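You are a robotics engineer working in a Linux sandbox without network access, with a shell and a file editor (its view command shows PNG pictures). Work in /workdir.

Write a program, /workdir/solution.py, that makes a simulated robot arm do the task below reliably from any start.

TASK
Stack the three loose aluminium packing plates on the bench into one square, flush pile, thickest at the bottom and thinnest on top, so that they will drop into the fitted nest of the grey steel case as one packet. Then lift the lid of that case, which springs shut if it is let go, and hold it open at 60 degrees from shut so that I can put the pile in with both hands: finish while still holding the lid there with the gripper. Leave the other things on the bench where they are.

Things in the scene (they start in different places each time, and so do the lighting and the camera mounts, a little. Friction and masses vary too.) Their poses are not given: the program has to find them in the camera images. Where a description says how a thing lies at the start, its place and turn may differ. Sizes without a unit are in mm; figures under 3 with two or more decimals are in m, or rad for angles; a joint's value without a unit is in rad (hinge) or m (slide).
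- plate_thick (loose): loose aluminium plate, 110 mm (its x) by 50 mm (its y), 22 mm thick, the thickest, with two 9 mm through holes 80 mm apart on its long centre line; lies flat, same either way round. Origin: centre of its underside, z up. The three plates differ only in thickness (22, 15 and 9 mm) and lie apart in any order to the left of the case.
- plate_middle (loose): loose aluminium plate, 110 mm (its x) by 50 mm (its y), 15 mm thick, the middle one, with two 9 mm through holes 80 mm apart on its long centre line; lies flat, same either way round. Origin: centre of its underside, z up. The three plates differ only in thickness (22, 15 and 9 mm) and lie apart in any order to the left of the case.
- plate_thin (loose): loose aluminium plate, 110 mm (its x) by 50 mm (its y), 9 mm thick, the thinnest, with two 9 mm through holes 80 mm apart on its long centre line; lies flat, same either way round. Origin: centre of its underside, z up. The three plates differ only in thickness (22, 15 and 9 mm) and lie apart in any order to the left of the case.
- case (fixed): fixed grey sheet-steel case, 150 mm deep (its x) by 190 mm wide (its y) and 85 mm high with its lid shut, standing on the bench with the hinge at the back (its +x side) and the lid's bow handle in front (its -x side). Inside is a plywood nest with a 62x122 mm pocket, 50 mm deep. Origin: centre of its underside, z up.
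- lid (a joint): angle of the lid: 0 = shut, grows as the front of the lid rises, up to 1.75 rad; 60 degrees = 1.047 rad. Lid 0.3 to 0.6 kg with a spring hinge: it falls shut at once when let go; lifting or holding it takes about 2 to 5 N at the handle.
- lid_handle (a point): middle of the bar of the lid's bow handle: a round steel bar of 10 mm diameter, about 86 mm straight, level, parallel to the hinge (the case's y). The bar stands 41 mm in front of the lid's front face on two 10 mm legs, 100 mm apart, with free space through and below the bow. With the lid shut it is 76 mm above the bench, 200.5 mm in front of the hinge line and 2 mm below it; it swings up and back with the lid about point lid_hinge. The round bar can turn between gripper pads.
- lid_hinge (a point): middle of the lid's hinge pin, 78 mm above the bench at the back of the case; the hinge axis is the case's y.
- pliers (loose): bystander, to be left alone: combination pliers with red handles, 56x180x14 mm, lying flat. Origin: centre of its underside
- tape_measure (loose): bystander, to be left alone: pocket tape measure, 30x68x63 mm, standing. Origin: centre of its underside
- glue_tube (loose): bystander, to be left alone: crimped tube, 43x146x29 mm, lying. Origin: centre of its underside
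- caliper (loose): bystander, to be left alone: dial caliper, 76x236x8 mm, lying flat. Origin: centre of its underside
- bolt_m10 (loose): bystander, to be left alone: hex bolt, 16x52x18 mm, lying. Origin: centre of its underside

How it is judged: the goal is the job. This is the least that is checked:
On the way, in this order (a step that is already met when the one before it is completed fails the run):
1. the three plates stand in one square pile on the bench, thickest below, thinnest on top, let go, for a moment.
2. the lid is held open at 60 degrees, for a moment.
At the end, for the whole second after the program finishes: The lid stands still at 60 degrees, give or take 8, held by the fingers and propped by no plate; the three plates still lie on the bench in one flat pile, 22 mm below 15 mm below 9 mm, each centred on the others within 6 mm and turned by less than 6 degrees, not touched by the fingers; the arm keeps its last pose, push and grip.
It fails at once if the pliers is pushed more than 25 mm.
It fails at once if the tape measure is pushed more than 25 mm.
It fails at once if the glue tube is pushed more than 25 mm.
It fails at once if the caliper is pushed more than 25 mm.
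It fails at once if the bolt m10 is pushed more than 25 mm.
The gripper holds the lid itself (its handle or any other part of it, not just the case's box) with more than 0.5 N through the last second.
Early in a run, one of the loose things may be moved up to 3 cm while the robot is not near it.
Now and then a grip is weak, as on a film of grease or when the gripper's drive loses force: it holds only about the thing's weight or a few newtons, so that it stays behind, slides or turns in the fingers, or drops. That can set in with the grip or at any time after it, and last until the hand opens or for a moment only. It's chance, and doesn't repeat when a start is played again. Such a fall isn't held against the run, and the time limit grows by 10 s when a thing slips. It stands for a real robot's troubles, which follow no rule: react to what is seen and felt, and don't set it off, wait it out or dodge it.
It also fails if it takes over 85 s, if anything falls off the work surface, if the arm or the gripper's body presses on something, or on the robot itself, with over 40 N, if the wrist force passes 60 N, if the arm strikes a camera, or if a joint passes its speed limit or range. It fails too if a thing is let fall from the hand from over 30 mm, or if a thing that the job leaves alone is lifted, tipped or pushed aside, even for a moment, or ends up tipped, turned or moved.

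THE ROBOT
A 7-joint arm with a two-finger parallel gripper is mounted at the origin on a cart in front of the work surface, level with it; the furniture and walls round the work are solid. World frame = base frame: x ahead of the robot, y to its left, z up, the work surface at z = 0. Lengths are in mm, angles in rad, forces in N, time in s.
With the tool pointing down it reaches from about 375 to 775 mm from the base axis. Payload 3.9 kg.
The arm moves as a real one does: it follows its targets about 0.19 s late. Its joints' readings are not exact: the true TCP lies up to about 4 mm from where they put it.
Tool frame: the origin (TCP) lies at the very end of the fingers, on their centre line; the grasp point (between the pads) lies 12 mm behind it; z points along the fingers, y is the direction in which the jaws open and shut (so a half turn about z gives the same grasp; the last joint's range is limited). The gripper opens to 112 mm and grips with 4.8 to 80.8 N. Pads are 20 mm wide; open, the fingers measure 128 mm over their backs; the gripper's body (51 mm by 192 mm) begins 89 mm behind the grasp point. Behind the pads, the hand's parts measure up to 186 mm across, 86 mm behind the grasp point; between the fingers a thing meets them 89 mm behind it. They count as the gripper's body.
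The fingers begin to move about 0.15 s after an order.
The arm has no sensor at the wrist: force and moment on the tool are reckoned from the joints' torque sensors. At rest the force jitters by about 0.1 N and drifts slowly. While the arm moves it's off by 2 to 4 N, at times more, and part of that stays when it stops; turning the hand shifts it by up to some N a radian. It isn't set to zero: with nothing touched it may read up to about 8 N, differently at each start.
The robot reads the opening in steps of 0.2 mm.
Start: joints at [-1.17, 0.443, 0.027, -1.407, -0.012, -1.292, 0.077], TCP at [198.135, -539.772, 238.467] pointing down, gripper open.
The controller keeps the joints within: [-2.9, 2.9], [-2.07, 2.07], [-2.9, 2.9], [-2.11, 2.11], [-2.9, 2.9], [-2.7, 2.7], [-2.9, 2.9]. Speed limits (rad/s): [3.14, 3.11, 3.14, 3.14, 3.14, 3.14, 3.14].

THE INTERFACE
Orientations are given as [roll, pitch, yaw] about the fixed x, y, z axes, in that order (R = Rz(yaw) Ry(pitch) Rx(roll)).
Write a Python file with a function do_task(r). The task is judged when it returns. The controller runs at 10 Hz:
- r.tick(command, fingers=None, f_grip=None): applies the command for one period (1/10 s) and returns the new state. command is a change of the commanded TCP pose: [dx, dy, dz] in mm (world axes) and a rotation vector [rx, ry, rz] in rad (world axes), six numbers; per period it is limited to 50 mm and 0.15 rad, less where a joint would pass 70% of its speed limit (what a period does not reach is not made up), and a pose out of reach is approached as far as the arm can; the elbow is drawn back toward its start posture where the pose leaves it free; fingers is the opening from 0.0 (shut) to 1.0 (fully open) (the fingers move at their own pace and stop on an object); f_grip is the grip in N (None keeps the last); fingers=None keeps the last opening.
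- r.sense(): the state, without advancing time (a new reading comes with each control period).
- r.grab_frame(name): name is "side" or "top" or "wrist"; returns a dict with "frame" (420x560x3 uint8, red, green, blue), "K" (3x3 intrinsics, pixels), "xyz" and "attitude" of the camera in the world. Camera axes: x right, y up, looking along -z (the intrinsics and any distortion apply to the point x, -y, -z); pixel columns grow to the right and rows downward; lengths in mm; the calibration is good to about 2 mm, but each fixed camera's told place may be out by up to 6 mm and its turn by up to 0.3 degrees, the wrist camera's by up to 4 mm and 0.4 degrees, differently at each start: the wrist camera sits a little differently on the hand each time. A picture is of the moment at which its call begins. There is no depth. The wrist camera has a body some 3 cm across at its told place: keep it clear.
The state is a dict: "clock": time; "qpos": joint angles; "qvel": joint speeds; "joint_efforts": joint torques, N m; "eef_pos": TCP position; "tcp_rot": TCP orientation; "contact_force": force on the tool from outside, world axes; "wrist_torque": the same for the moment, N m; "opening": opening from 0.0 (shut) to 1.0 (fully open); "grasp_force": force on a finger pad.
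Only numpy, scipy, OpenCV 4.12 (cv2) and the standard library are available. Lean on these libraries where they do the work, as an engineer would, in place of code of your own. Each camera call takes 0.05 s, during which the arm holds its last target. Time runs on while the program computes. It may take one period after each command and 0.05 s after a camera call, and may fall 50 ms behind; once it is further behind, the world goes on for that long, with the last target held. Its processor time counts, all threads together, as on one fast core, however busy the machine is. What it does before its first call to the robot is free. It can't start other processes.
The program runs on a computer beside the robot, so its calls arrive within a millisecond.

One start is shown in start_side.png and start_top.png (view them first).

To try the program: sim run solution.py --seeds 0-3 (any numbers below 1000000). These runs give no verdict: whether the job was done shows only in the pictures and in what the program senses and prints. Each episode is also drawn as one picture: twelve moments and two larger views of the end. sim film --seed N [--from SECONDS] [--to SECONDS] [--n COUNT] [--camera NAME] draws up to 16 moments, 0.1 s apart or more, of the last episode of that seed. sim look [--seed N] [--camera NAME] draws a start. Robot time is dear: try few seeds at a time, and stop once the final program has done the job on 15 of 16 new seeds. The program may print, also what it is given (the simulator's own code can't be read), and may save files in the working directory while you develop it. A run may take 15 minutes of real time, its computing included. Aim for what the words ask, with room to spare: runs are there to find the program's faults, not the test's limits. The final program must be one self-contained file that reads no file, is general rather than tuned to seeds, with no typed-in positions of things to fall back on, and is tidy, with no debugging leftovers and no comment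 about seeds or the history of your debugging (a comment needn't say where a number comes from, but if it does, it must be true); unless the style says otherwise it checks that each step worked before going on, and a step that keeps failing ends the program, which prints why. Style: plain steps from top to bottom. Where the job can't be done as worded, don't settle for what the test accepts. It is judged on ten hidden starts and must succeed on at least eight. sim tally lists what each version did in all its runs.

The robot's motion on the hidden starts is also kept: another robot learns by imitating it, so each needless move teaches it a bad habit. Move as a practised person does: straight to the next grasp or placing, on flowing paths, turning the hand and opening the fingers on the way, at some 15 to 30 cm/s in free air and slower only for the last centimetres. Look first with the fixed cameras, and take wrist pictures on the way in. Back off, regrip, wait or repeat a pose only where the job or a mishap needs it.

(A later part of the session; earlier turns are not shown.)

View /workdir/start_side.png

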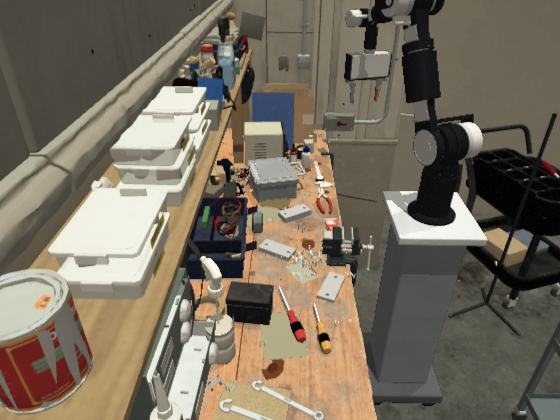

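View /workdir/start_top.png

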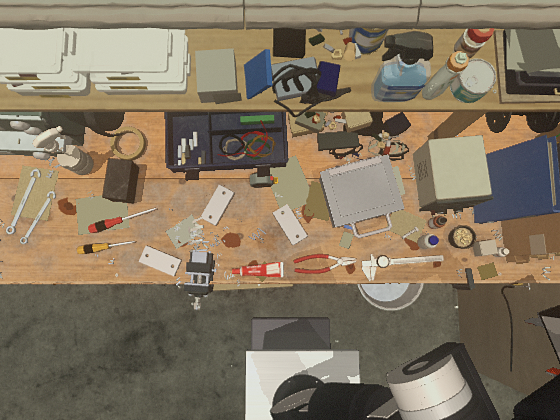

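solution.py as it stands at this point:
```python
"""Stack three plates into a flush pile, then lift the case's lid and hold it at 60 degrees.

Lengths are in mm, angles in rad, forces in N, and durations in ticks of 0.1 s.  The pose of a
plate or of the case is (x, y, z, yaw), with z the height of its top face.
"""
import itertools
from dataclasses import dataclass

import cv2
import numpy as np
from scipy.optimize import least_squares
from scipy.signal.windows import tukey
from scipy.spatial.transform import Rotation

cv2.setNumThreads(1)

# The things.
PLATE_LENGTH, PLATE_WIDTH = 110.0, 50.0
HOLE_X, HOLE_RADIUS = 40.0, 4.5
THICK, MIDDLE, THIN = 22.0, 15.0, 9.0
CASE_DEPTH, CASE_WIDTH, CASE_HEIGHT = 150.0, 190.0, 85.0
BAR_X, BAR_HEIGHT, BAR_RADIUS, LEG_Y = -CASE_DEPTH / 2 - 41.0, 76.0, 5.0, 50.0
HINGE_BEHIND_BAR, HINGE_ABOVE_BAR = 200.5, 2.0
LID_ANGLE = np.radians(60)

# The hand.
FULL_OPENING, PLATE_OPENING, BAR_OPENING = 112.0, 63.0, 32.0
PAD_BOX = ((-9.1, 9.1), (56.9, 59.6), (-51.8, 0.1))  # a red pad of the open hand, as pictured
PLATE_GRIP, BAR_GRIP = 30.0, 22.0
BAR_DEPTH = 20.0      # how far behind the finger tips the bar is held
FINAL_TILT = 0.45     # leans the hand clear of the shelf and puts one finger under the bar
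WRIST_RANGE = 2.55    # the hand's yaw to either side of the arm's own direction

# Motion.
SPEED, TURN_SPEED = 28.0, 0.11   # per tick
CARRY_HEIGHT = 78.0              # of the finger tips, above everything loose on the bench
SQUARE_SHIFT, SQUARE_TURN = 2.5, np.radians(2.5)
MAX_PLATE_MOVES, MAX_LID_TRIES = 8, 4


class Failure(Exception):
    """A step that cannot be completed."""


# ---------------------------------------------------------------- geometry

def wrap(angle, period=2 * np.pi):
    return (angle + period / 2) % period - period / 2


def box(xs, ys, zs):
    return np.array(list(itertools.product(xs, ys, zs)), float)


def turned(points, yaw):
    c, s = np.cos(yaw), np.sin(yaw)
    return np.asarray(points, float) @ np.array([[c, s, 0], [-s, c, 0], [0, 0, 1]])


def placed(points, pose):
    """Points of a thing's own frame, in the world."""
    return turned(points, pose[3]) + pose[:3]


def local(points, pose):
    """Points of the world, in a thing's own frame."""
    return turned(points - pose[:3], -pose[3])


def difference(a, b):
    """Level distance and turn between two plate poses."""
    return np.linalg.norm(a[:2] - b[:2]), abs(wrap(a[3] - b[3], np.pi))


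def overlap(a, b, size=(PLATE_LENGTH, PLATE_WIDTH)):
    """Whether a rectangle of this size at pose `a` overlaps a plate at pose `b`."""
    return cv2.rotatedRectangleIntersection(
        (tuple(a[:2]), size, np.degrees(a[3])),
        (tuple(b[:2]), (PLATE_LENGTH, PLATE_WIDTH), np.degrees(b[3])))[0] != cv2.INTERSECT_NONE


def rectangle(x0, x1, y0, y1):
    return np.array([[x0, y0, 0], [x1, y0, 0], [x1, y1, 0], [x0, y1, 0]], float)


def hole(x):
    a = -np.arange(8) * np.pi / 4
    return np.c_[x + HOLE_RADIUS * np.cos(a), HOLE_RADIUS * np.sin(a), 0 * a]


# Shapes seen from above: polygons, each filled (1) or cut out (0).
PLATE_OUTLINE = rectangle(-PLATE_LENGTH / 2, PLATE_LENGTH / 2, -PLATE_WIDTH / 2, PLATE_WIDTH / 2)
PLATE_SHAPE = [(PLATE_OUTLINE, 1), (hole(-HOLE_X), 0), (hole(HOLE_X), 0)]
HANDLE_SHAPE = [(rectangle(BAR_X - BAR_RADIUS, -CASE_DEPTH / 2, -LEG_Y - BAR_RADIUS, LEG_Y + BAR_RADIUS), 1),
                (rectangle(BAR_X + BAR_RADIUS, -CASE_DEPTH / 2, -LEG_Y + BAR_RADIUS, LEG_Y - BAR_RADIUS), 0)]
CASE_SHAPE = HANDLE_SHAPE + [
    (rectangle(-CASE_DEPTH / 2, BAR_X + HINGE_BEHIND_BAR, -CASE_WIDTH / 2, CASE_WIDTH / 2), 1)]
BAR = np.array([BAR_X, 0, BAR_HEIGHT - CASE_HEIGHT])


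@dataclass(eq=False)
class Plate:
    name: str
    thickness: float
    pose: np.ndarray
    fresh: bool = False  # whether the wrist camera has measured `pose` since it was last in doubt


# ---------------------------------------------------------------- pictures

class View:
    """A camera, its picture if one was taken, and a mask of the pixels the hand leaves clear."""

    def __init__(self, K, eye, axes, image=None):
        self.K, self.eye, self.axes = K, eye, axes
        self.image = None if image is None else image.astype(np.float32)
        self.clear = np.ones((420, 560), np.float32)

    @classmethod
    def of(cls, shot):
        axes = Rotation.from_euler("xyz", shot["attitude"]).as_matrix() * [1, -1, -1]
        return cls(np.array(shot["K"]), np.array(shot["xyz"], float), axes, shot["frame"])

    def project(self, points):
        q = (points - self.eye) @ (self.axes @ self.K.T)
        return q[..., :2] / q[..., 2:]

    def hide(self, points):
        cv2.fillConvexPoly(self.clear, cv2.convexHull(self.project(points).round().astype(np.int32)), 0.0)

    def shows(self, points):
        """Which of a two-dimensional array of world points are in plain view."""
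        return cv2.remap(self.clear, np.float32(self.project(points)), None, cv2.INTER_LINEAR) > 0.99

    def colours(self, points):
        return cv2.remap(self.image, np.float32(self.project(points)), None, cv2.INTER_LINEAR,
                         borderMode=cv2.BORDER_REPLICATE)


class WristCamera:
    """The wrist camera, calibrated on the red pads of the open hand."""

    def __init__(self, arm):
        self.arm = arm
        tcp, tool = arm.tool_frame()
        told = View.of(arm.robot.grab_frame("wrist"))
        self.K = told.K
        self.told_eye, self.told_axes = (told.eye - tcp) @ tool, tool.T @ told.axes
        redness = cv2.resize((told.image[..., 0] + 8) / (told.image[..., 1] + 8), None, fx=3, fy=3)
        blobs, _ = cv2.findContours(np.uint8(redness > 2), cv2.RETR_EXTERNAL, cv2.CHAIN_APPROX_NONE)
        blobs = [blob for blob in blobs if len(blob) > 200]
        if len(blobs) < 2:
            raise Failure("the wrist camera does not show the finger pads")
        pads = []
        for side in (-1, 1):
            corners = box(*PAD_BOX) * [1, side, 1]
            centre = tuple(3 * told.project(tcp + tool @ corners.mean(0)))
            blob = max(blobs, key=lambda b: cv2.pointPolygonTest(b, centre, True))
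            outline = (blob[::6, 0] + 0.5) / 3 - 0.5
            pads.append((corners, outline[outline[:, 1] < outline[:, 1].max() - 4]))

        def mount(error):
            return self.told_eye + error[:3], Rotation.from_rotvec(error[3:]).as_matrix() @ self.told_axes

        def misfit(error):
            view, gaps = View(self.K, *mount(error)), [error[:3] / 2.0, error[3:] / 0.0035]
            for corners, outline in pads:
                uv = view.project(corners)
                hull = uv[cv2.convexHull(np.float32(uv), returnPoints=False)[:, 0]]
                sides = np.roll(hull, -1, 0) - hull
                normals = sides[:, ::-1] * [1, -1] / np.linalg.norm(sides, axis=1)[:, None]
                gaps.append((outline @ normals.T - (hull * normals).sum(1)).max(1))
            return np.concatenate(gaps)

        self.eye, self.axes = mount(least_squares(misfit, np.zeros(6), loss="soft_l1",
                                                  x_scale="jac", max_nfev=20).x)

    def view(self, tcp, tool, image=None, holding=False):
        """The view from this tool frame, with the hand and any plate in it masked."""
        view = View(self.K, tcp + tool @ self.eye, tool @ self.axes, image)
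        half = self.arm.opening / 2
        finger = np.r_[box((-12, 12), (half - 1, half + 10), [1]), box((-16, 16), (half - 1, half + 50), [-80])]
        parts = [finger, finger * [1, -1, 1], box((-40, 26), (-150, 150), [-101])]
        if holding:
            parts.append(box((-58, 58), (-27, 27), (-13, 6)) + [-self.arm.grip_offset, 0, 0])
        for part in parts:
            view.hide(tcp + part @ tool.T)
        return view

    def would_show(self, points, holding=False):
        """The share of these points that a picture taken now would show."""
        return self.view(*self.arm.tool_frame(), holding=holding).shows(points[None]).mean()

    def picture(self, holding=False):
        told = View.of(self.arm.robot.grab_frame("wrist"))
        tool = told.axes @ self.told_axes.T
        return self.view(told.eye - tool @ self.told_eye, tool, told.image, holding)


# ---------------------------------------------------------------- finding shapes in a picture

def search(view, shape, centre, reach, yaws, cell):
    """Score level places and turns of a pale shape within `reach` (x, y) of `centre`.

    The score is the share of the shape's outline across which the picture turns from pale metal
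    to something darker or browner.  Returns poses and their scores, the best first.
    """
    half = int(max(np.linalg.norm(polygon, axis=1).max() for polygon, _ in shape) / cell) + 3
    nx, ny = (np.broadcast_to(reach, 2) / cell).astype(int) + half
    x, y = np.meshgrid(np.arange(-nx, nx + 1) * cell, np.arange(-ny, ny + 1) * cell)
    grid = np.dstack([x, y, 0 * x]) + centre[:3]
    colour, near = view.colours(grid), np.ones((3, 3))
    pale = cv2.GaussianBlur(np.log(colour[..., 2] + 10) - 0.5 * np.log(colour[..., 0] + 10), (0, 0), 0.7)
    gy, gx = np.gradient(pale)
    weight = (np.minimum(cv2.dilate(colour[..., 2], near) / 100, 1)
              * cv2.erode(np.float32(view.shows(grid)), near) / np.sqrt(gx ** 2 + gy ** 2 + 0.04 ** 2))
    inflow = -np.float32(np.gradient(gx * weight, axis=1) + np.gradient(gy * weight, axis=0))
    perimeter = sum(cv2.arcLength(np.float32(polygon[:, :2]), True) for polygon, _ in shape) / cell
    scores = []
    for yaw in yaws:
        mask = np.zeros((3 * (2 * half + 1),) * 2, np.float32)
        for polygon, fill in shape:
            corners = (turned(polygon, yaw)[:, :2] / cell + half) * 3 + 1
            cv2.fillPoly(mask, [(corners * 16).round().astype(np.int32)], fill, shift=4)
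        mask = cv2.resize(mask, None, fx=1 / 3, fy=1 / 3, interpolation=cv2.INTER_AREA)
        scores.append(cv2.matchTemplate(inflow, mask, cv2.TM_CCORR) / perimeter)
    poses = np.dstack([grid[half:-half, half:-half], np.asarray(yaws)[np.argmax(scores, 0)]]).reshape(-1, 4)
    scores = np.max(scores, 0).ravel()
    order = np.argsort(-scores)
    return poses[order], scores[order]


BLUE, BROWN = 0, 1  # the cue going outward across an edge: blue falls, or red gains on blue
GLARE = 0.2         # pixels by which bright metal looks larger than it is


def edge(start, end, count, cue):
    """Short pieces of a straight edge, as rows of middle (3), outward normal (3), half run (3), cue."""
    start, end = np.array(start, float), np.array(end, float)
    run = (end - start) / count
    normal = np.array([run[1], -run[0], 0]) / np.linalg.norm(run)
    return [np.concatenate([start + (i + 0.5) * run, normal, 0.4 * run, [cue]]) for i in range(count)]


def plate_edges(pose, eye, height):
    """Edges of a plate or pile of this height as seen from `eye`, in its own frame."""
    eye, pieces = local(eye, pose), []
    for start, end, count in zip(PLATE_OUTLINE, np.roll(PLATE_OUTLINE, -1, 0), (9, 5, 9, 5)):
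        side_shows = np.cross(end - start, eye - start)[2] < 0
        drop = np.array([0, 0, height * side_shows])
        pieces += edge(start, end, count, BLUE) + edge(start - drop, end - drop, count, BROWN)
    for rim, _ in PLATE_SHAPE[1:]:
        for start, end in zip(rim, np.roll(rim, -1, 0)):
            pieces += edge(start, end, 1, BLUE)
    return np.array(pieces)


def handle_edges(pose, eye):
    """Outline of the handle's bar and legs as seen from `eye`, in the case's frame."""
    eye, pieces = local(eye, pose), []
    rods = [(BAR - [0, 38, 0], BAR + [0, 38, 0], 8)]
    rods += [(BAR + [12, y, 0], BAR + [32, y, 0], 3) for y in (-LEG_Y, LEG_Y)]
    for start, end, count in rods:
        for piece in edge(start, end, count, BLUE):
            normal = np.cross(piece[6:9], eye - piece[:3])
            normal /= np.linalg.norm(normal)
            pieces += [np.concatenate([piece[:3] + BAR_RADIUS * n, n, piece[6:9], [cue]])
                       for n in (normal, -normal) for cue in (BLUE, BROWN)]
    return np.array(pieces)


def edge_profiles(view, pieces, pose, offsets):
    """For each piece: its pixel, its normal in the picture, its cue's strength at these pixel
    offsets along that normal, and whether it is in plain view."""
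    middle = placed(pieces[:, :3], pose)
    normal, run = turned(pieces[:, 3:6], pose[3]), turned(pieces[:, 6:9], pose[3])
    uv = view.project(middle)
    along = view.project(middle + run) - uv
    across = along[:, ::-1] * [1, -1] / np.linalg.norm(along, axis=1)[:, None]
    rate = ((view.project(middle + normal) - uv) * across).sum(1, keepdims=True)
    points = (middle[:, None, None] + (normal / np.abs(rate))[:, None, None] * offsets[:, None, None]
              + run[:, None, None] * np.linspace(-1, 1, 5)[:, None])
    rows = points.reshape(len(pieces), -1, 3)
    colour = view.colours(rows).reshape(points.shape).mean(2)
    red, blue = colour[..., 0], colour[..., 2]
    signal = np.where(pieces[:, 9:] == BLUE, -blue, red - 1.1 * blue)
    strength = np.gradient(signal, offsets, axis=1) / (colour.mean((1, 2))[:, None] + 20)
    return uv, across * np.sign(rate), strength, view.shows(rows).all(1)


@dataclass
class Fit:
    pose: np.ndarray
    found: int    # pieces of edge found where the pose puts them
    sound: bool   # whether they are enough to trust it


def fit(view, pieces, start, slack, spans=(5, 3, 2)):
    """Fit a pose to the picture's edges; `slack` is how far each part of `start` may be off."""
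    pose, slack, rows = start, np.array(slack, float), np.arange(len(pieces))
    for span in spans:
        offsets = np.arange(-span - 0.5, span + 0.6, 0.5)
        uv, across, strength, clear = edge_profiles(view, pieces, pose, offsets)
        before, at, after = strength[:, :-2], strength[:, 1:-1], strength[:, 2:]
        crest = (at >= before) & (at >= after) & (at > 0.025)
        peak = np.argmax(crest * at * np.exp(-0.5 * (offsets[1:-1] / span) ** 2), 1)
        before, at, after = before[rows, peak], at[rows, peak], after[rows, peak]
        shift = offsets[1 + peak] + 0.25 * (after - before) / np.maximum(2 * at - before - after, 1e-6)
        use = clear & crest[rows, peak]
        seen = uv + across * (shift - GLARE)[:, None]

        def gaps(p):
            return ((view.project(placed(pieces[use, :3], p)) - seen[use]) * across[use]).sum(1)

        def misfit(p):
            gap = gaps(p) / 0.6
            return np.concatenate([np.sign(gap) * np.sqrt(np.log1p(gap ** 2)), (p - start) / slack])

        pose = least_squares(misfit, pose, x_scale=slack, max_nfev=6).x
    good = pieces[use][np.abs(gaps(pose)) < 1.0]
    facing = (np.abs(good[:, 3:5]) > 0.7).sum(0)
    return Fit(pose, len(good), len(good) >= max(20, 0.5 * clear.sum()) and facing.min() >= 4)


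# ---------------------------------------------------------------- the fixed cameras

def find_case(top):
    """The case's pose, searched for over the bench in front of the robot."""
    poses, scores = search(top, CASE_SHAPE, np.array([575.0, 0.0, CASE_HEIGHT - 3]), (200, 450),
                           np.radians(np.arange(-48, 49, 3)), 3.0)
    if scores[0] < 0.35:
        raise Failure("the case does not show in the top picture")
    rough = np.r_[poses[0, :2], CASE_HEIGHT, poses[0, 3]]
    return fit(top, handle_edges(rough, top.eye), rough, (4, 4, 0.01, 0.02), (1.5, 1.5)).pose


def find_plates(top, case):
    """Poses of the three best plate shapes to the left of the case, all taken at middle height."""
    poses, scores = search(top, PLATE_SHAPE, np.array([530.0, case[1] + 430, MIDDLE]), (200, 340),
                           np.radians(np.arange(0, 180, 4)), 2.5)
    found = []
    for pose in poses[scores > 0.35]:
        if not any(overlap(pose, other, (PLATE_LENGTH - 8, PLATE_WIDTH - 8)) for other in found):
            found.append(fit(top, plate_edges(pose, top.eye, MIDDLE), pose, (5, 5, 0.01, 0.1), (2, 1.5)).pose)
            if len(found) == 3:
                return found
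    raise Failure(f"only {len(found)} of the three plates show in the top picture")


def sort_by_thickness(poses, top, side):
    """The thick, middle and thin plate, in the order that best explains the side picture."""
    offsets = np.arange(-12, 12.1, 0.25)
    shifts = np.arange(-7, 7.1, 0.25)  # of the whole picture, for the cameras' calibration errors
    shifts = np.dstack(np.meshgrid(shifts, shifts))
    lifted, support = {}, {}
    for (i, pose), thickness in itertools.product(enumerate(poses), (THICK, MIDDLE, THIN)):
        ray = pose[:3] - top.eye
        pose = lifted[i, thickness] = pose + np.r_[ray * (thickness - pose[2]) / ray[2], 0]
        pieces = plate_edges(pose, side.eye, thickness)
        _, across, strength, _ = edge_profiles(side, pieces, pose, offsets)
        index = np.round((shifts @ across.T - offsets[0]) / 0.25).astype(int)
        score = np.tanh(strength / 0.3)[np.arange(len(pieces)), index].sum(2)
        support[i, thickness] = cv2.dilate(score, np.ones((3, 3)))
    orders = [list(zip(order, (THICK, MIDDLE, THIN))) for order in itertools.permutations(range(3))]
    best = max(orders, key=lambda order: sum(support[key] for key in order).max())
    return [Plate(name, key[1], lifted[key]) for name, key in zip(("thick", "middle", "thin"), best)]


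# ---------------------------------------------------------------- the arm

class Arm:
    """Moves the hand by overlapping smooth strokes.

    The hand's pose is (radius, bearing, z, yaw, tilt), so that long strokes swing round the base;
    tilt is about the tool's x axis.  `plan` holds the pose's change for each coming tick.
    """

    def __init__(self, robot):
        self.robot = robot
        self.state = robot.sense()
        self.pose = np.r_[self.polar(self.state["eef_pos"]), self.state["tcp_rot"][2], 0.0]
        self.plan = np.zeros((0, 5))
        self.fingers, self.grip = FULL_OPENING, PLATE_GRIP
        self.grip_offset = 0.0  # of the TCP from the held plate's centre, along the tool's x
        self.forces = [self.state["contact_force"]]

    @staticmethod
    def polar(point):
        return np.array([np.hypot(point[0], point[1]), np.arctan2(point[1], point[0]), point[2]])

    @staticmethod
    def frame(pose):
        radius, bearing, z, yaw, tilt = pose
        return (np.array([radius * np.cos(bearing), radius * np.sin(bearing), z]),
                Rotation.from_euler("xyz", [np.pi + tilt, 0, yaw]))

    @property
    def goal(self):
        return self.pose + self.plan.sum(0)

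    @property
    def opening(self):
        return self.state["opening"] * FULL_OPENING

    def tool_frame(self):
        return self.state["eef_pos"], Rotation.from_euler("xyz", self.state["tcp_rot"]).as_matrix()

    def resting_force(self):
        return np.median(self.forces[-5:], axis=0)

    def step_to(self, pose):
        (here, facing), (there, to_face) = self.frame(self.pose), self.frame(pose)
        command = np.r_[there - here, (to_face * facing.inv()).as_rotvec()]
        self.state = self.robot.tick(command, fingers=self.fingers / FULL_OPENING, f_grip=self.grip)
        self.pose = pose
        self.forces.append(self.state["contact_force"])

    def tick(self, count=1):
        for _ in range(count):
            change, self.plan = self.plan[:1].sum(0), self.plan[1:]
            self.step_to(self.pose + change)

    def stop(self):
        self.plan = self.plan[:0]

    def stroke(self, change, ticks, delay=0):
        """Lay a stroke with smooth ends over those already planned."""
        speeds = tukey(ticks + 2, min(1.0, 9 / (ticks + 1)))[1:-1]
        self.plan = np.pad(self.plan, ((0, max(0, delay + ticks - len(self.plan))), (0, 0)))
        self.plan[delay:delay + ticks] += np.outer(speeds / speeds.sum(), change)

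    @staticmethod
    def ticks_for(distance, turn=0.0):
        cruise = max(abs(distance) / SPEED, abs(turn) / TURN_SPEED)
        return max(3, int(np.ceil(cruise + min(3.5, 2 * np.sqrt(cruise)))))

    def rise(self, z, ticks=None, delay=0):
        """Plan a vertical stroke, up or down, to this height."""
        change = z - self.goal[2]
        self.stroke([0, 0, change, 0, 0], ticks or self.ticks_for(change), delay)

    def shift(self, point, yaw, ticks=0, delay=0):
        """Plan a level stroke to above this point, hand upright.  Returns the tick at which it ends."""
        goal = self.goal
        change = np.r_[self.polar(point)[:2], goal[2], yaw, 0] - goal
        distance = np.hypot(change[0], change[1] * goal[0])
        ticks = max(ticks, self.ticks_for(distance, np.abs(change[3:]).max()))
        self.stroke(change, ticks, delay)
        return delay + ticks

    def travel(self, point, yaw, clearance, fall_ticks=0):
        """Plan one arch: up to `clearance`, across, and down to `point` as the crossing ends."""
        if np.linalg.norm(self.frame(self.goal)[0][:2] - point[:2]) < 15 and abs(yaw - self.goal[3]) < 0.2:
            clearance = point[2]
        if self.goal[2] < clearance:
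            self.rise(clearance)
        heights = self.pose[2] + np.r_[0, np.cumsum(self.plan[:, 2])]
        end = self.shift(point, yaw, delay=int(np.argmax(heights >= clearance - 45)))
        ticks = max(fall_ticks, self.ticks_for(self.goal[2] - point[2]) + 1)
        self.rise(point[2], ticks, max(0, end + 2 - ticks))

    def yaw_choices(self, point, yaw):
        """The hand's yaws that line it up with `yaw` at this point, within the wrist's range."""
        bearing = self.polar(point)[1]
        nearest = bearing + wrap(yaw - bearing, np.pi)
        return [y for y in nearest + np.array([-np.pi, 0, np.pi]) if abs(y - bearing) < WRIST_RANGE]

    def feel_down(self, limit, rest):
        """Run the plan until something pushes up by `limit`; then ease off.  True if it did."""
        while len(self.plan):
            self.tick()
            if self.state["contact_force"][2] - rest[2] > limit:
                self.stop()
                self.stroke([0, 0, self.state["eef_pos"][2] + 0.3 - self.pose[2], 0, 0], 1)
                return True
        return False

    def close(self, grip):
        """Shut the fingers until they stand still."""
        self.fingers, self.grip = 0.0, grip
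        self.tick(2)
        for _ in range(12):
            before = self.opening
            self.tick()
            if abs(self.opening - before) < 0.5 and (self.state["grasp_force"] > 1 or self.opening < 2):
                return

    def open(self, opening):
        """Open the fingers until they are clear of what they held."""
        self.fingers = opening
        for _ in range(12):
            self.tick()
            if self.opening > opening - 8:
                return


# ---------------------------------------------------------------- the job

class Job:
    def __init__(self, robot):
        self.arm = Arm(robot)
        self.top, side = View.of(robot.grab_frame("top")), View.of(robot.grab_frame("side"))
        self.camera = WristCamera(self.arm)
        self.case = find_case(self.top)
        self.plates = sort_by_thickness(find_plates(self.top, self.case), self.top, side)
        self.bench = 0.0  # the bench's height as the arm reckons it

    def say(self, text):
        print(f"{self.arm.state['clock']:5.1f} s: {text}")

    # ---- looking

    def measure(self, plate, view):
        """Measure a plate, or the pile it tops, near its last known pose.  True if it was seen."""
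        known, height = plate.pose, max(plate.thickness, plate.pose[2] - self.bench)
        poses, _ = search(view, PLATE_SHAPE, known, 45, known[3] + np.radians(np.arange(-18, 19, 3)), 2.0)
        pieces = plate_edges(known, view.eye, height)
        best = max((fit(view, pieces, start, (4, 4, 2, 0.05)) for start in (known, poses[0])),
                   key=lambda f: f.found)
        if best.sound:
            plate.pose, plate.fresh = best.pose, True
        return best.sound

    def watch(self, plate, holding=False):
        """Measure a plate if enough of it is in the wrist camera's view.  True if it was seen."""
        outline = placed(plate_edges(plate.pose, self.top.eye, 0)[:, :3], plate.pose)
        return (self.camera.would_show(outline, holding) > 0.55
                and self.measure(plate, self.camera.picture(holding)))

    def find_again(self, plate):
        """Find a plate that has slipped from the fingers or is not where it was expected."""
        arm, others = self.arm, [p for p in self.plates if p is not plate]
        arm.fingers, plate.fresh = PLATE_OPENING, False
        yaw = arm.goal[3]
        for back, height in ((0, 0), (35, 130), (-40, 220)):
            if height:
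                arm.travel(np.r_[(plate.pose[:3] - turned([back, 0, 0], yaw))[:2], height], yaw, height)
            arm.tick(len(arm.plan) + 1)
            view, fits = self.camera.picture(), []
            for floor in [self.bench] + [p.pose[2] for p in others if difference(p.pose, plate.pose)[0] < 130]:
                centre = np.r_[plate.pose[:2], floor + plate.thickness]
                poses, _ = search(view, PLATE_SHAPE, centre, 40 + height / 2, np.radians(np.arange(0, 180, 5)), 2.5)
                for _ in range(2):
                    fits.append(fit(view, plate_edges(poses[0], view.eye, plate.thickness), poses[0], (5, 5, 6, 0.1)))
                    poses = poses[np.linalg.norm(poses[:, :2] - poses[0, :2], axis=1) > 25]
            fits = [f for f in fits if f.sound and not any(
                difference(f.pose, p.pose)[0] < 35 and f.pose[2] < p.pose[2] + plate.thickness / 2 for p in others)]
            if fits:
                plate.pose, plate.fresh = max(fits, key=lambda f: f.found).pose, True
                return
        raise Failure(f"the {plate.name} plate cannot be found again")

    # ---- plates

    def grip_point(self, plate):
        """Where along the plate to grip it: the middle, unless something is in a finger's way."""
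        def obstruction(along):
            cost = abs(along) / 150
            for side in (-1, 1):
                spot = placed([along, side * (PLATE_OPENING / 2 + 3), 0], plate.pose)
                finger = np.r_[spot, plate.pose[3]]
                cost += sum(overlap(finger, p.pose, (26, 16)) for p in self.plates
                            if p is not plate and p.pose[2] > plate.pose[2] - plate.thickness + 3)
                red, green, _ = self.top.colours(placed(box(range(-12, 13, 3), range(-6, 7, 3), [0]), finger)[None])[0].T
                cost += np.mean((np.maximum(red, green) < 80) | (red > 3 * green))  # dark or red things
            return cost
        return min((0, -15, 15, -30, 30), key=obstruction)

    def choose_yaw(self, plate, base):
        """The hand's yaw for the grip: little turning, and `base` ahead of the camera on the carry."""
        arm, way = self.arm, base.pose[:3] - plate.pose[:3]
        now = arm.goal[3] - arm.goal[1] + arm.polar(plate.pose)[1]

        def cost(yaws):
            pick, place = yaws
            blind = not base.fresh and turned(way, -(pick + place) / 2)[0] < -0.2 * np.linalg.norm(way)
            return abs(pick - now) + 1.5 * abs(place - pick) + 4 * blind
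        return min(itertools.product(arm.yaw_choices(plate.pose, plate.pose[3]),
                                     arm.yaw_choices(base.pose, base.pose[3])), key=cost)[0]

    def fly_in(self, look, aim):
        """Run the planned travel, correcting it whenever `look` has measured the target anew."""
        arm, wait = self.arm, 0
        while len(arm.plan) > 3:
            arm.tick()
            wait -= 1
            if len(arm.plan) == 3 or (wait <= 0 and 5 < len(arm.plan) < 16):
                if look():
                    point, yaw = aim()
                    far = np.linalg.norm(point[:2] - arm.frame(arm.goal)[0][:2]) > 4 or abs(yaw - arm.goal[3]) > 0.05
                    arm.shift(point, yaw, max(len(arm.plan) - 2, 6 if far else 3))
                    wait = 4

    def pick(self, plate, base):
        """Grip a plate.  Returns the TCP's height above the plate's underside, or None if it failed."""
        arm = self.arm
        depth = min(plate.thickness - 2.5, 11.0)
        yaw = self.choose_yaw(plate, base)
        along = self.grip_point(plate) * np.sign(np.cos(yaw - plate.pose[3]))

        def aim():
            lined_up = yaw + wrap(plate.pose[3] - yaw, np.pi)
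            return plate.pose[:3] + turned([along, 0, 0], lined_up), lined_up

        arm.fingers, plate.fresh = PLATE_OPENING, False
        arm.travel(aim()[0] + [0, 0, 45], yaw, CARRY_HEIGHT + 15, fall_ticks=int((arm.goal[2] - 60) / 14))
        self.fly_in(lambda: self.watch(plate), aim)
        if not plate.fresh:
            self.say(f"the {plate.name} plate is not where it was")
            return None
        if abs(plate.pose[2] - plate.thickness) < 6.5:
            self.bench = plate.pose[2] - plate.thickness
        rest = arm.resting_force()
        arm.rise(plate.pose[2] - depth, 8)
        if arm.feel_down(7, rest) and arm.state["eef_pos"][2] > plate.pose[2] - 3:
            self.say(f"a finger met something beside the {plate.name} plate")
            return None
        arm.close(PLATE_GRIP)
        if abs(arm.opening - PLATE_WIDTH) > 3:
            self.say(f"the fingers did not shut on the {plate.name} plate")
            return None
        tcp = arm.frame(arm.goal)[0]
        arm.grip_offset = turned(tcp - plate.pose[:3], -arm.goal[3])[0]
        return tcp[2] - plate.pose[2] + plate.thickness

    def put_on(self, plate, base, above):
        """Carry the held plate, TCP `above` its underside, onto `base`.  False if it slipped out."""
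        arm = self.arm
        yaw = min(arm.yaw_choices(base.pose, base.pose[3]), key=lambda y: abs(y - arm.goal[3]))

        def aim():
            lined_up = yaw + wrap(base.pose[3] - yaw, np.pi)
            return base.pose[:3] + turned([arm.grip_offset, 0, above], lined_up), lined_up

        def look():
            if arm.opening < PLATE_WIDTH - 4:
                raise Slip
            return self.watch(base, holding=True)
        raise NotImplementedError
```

```bash
cd /workdir; python3 - <<'E'
s=open('solution.py').read()
s=s[:s.index("    def fly_in(")]
s=s.replace('''    """A step that cannot be completed."""
''','''    """A step that cannot be completed."""


class Mishap(Exception):
    """A step went wrong and can be tried again."""
''')
s=s.replace('''        self.grip_offset = 0.0 ''','''        self.held = None        # the width of what is between the fingers
        self.grip_offset = 0.0 ''')
s=s.replace('''        self.forces.append(self.state["contact_force"])
''','''        self.forces.append(self.state["contact_force"])
        if self.held and self.opening < self.held - 4:
            raise Mishap("it slipped from the fingers")
''')
s=s.replace('''    def stop(self):
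        self.plan = self.plan[:0]
''','''    def let_go_and_brake(self, opening):
        self.fingers, self.held = opening, None
        self.plan = self.plan[:1].sum(0) * np.array([[0.7], [0.4], [0.15]])
''')
a=s.index("    def feel_down(");b=s.index("# ---------------------------------------------------------------- the job")
s=s[:a]+'''    def feel_down(self, expected):
        """Run the planned descent until it ends or meets something.  True if it met something.

        A light touch counts only in the slow last millimetres above the `expected` height.
        """
        rest = self.resting_force()[2]
        while len(self.plan):
            self.tick()
            z = self.state["eef_pos"][2]
            if self.state["contact_force"][2] - rest > (4.5 if z < expected + 3 else 9):
                self.plan = np.array([[0, 0, z + 0.3 - self.pose[2], 0, 0]])
                return True
        return False

    def close_on(self, width, grip):
        """Shut the fingers until they stand still, and check that they hold this width."""
        self.fingers, self.grip = 0.0, grip
        self.tick(2)
        for _ in range(12):
            before = self.opening
            self.tick()
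            if abs(self.opening - before) < 0.5 and (self.state["grasp_force"] > 1 or self.opening < 2):
                break
        if abs(self.opening - width) > 3:
            raise Mishap(f"the fingers shut to {self.opening:.0f} mm instead of {width:.0f} mm")
        self.held = width

    def open(self, opening):
        """Open the fingers until they are clear of what they held."""
        self.fingers, self.held = opening, None
        for _ in range(12):
            self.tick()
            if self.opening > opening - 9:
                return


'''+s[b:]
s+='''    def fly_in(self, look, aim, window=16):
        """Run the planned travel to its last ticks, steering whenever `look` measures the target."""
        arm, wait = self.arm, 0
        while len(arm.plan) > 3:
            arm.tick()
            wait -= 1
            if (len(arm.plan) == 3 or (wait <= 0 and 5 < len(arm.plan) < window)) and look():
                point, yaw = aim()
                far = np.linalg.norm(point[:2] - arm.frame(arm.goal)[0][:2]) > 4 or abs(yaw - arm.goal[3]) > 0.05
                arm.shift(point, yaw, max(len(arm.plan) - 2, 6 if far else 3))
                wait = 4

    def pick(self, plate, base):
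        """Grip a plate across its width.  Returns the TCP's height above the plate's underside."""
        arm = self.arm
        yaw = self.choose_yaw(plate, base)
        along = self.grip_point(plate) * np.sign(np.cos(yaw - plate.pose[3]))

        def aim():
            lined_up = yaw + wrap(plate.pose[3] - yaw, np.pi)
            return plate.pose[:3] + turned([along, 0, 0], lined_up), lined_up

        arm.fingers, plate.fresh = PLATE_OPENING, False
        arm.travel(aim()[0] + [0, 0, 45], yaw, CARRY_HEIGHT + 15, fall_ticks=int((arm.goal[2] - 60) / 14))
        self.fly_in(lambda: self.watch(plate), aim)
        if not plate.fresh:
            raise Mishap("it was not seen on the way in")
        if abs(plate.pose[2] - plate.thickness) < 5.5:
            self.bench = plate.pose[2] - plate.thickness
        z = plate.pose[2] - min(plate.thickness - 2.5, 11)
        arm.rise(z, 8)
        if arm.feel_down(z) and arm.state["eef_pos"][2] > plate.pose[2] - 3:
            raise Mishap("a finger met something beside it")
        arm.close_on(PLATE_WIDTH, PLATE_GRIP)
        tcp = arm.frame(arm.goal)[0]
        arm.grip_offset = turned(tcp - plate.pose[:3], -arm.goal[3])[0]
        return tcp[2] - plate.pose[2] + plate.thickness

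    def put_on(self, plate, base, above):
        """Carry the held plate, the TCP `above` its underside, onto `base`, and let it go."""
        arm = self.arm
        yaw = min(arm.yaw_choices(base.pose, base.pose[3]), key=lambda y: abs(y - arm.goal[3]))

        def aim():
            lined_up = yaw + wrap(base.pose[3] - yaw, np.pi)
            return base.pose[:3] + turned([arm.grip_offset, 0, above], lined_up), lined_up

        def carry(point):
            arm.travel(point, aim()[1], CARRY_HEIGHT)
            arm.tick(2)

        carry(aim()[0] + [0, 0, 18])
        self.fly_in(lambda: self.watch(base, holding=True), aim, window=24)
        if not base.fresh:  # the held plate or the hand hid it all the way
            for aside in ((-110, 0, 70), (-50, 90, 70), (-50, -100, 70)):
                carry(aim()[0] + turned(aside, yaw))
                arm.tick(len(arm.plan))
                if self.measure(base, self.camera.picture(holding=True)):
                    break
            else:
                raise Failure(f"the {base.name} plate cannot be seen well enough to stack on it")
            carry(aim()[0] + [0, 0, 18])
            arm.tick(len(arm.plan) - 3)
        point, lined_up = aim()
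        arm.rise(point[2] + 3, 6)
        arm.rise(point[2] - 4, 9, delay=3)
        arm.feel_down(point[2])
        plate.pose = np.r_[base.pose[:2], base.pose[2] + plate.thickness, lined_up]
        arm.open(PLATE_OPENING)

    def move(self, plate, base):
        """Move a plate onto `base` and measure where it came to lie, whatever happened on the way."""
        arm = self.arm
        try:
            self.put_on(plate, base, self.pick(plate, base))
            arm.rise(CARRY_HEIGHT + 25)
            arm.tick(3)
            if not self.measure(plate, self.camera.picture()):
                raise Mishap("it was not seen where it was put")
        except Mishap as mishap:
            self.say(f"{plate.name} plate: {mishap}")
            if arm.held:
                plate.pose[:2] = arm.state["eef_pos"][:2]
            arm.let_go_and_brake(PLATE_OPENING)
            self.find_again(plate)
        shift, turn = difference(plate.pose, base.pose)
        self.say(f"{plate.name} plate lies {shift:.1f} mm and {np.degrees(turn):.1f} degrees off the {base.name} one")

    def stack_plates(self):
        thick, middle, thin = self.plates
        spare = Plate("spare", 0.0, thin.pose - [0, 0, THIN, 0], fresh=True)

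        def square(plate, base):
            shift, turn = difference(plate.pose, base.pose)
            rise = plate.pose[2] - base.pose[2]
            return shift < SQUARE_SHIFT and turn < SQUARE_TURN and abs(rise - plate.thickness) < 5

        for moves in itertools.count():
            if square(middle, thick) and square(thin, middle):
                return
            if moves == MAX_PLATE_MOVES:
                raise Failure(f"the pile is not square after {moves} moves")
            if square(middle, thick):
                self.move(thin, middle)
            elif thin.pose[2] > middle.pose[2] and overlap(thin.pose, middle.pose):
                self.move(thin, spare)
            else:
                self.move(middle, thick)

    # ---- the lid

    def watch_handle(self):
        """Measure the handle if enough of it is in the wrist camera's view.  True if it was seen."""
        known = np.r_[self.case[:2], CASE_HEIGHT + self.bench, self.case[3]]
        if self.camera.would_show(placed(handle_edges(known, self.top.eye)[:, :3], known)) < 0.7:
            return False
        view, down = self.camera.picture(), np.array([0, 0, BAR[2], 0])
        poses, _ = search(view, HANDLE_SHAPE, known + down, 20, known[3] + np.radians([-2, 0, 2]), 2.0)
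        result = fit(view, handle_edges(known, view.eye), poses[0] - down, (4, 4, 0.5, 0.02))
        if result.sound:
            self.case = result.pose
        return result.sound

    def grip_handle(self):
        """Come down on the bar with one finger through the bow."""
        arm = self.arm
        yaw = min(arm.yaw_choices(placed(BAR, self.case), self.case[3] + np.pi / 2),
                  key=lambda y: abs(y - arm.goal[3]))

        def aim():
            return placed(BAR, self.case), yaw + wrap(self.case[3] + np.pi / 2 - yaw, np.pi)

        arm.travel(aim()[0] + [0, 0, 40], yaw, CASE_HEIGHT + 45)
        arm.tick(3)
        arm.fingers = BAR_OPENING
        self.fly_in(self.watch_handle, aim)
        z = aim()[0][2] - BAR_DEPTH
        arm.rise(z, 8)
        if arm.feel_down(-np.inf):
            raise Mishap("a finger met something at the handle")
        arm.tick()
        rest = arm.resting_force()
        arm.close_on(2 * BAR_RADIUS, BAR_GRIP)
        return rest

    def swing_lid(self, rest):
        """Take the bar along its arc, yielding to any pull toward or away from the hinge."""
        arm = self.arm
        yaw = arm.pose[3]
        back, up = turned([1, 0, 0], self.case[3]), np.array([0, 0, 1.0])
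        bar = arm.frame(arm.pose)[0] + BAR_DEPTH * up
        hinge = bar + HINGE_BEHIND_BAR * back + HINGE_ABOVE_BAR * up
        lean = FINAL_TILT * np.sign(np.sin(self.case[3] - yaw))
        speeds = np.r_[tukey(22, 0.6)[1:], np.zeros(5)]
        for share in np.cumsum(speeds) / speeds.sum():
            c, s = np.cos(share * LID_ANGLE), np.sin(share * LID_ANGLE)
            outward, lid_up = s * up - c * back, c * up + s * back
            pull = (arm.state["contact_force"] - rest) @ outward
            hinge = hinge + outward * np.clip(0.04 * (pull - np.clip(pull, -5, 5)), -1, 1)
            bar = hinge + HINGE_BEHIND_BAR * outward - HINGE_ABOVE_BAR * lid_up
            tilt = lean * share ** 1.5
            tcp = bar + arm.frame([0, 0, 0, yaw, tilt])[1].apply([0, 0, BAR_DEPTH])
            arm.step_to(np.r_[arm.polar(tcp), yaw, tilt])

    def hold_lid_open(self):
        arm = self.arm
        for _ in range(MAX_LID_TRIES):
            try:
                self.swing_lid(self.grip_handle())
                if arm.opening > 2 * BAR_RADIUS + 3 or arm.state["grasp_force"] < BAR_GRIP / 3:
                    self.say("the grip on the bar is weak; gripping again while the lower finger carries it")
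                    arm.open(max(arm.opening + 10, BAR_OPENING))
                    arm.close_on(2 * BAR_RADIUS, BAR_GRIP)
                return
            except Mishap as mishap:
                self.say(f"handle: {mishap}")
                arm.let_go_and_brake(BAR_OPENING)
        raise Failure(f"the lid is not open after {MAX_LID_TRIES} tries")


def do_task(r):
    try:
        job = Job(r)
        job.stack_plates()
        job.hold_lid_open()
        job.say("the pile is made and the lid is held open")
    except Failure as failure:
        print(f"Stopped: {failure}")
'''
open('solution.py','w').write(s)
E
cat > hook.py <<'E'


_do=do_task
_fit=fit
def do_task(r):
    import pickle,time
    global fit
    L=dict(t=[],f=[],fit=[])
    class W:
        def sense(s): return r.sense()
        def tick(s,c,**k):
            st=r.tick(c,**k); L['t'].append((c,k,st)); return st
        def grab_frame(s,n):
            f=r.grab_frame(n); L['f'].append((n,r.sense(),f)); return f
    def fit(view,pieces,start,*a):
        o=_fit(view,pieces,start,*a); L['fit'].append((len(L['f'])-1,o.pose.copy(),o.found,bool(o.sound),view.project(placed(pieces[:,:3],o.pose))))
        return o
    try:
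        _do(W())
        L['end']=r.grab_frame('side'),r.grab_frame('top')
    finally:
        name='data/r_%d.pkl'%int(L['f'][0][2]['xyz'][1]*1000); print(name)
        pickle.dump(L,open(name,'wb'))
E
cat > an.py <<'E'
import sys,pickle,numpy as np,cv2
np.set_printoptions(precision=1,suppress=True,linewidth=200)
L=pickle.load(open('data/r_%s.pkl'%sys.argv[1],'rb'))
if 't' in sys.argv[2]:
  for c,k,s in L['t']: print('%5.2f'%s['clock'],c[:3],s['eef_pos'],'%.2f'%s['tcp_rot'][2],s['contact_force'],'%.1f %.1f'%(s['opening']*112,s['grasp_force']),'q4 %.2f q7 %.2f'%(s['qpos'][3],s['qpos'][6]))
ims={}
for i,p,n,ok,uv in L['fit']:
    nm,s,f=L['f'][i]
    if 'f' in sys.argv[2]: print(i,'%.2f'%s['clock'],s['eef_pos'],p[:3],'%.1f'%np.degrees(p[3]),n,ok)
    if i>2:
        im=ims.setdefault(i,f['frame'][:320,:,::-1].copy()); cv2.putText(im,'%d %.1f'%(i,s['clock']),(5,315),0,.6,(255,255,0),1)
        for q in uv.round().astype(int): cv2.circle(im,tuple(q.tolist()),1,(0,200,0) if ok else (255,0,255),-1)
t=list(ims.values())[:24]
while len(t)%4:t.append(t[0]*0)
cv2.imwrite('m0.png',np.vstack([np.hstack(t[i:i+4]) for i in range(0,len(t),4)]))
E
cat solution.py hook.py > dev.py; sim run dev.py --seeds 0
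```

```text
seed 0: ran (23.23 s, 0.18 s of it while the program computed)
  peaks (forces smoothed over 0.04 s; joint_speed as a share of its limit): {'wrist_N': 40.65, 'joint_speed': 0.4}
  printed:
      7.7 s: middle plate lies 3.5 mm and 0.1 degrees off the thick one
     10.8 s: middle plate lies 2.3 mm and 0.1 degrees off the thick one
     15.4 s: thin plate lies 1.6 mm and 0.1 degrees off the middle one
     21.8 s: the pile is made and the lid is held open
    data/r_104351.pkl
seed 0 drawn, picture: /workdir/pics/film_15_0.png
1 run
```

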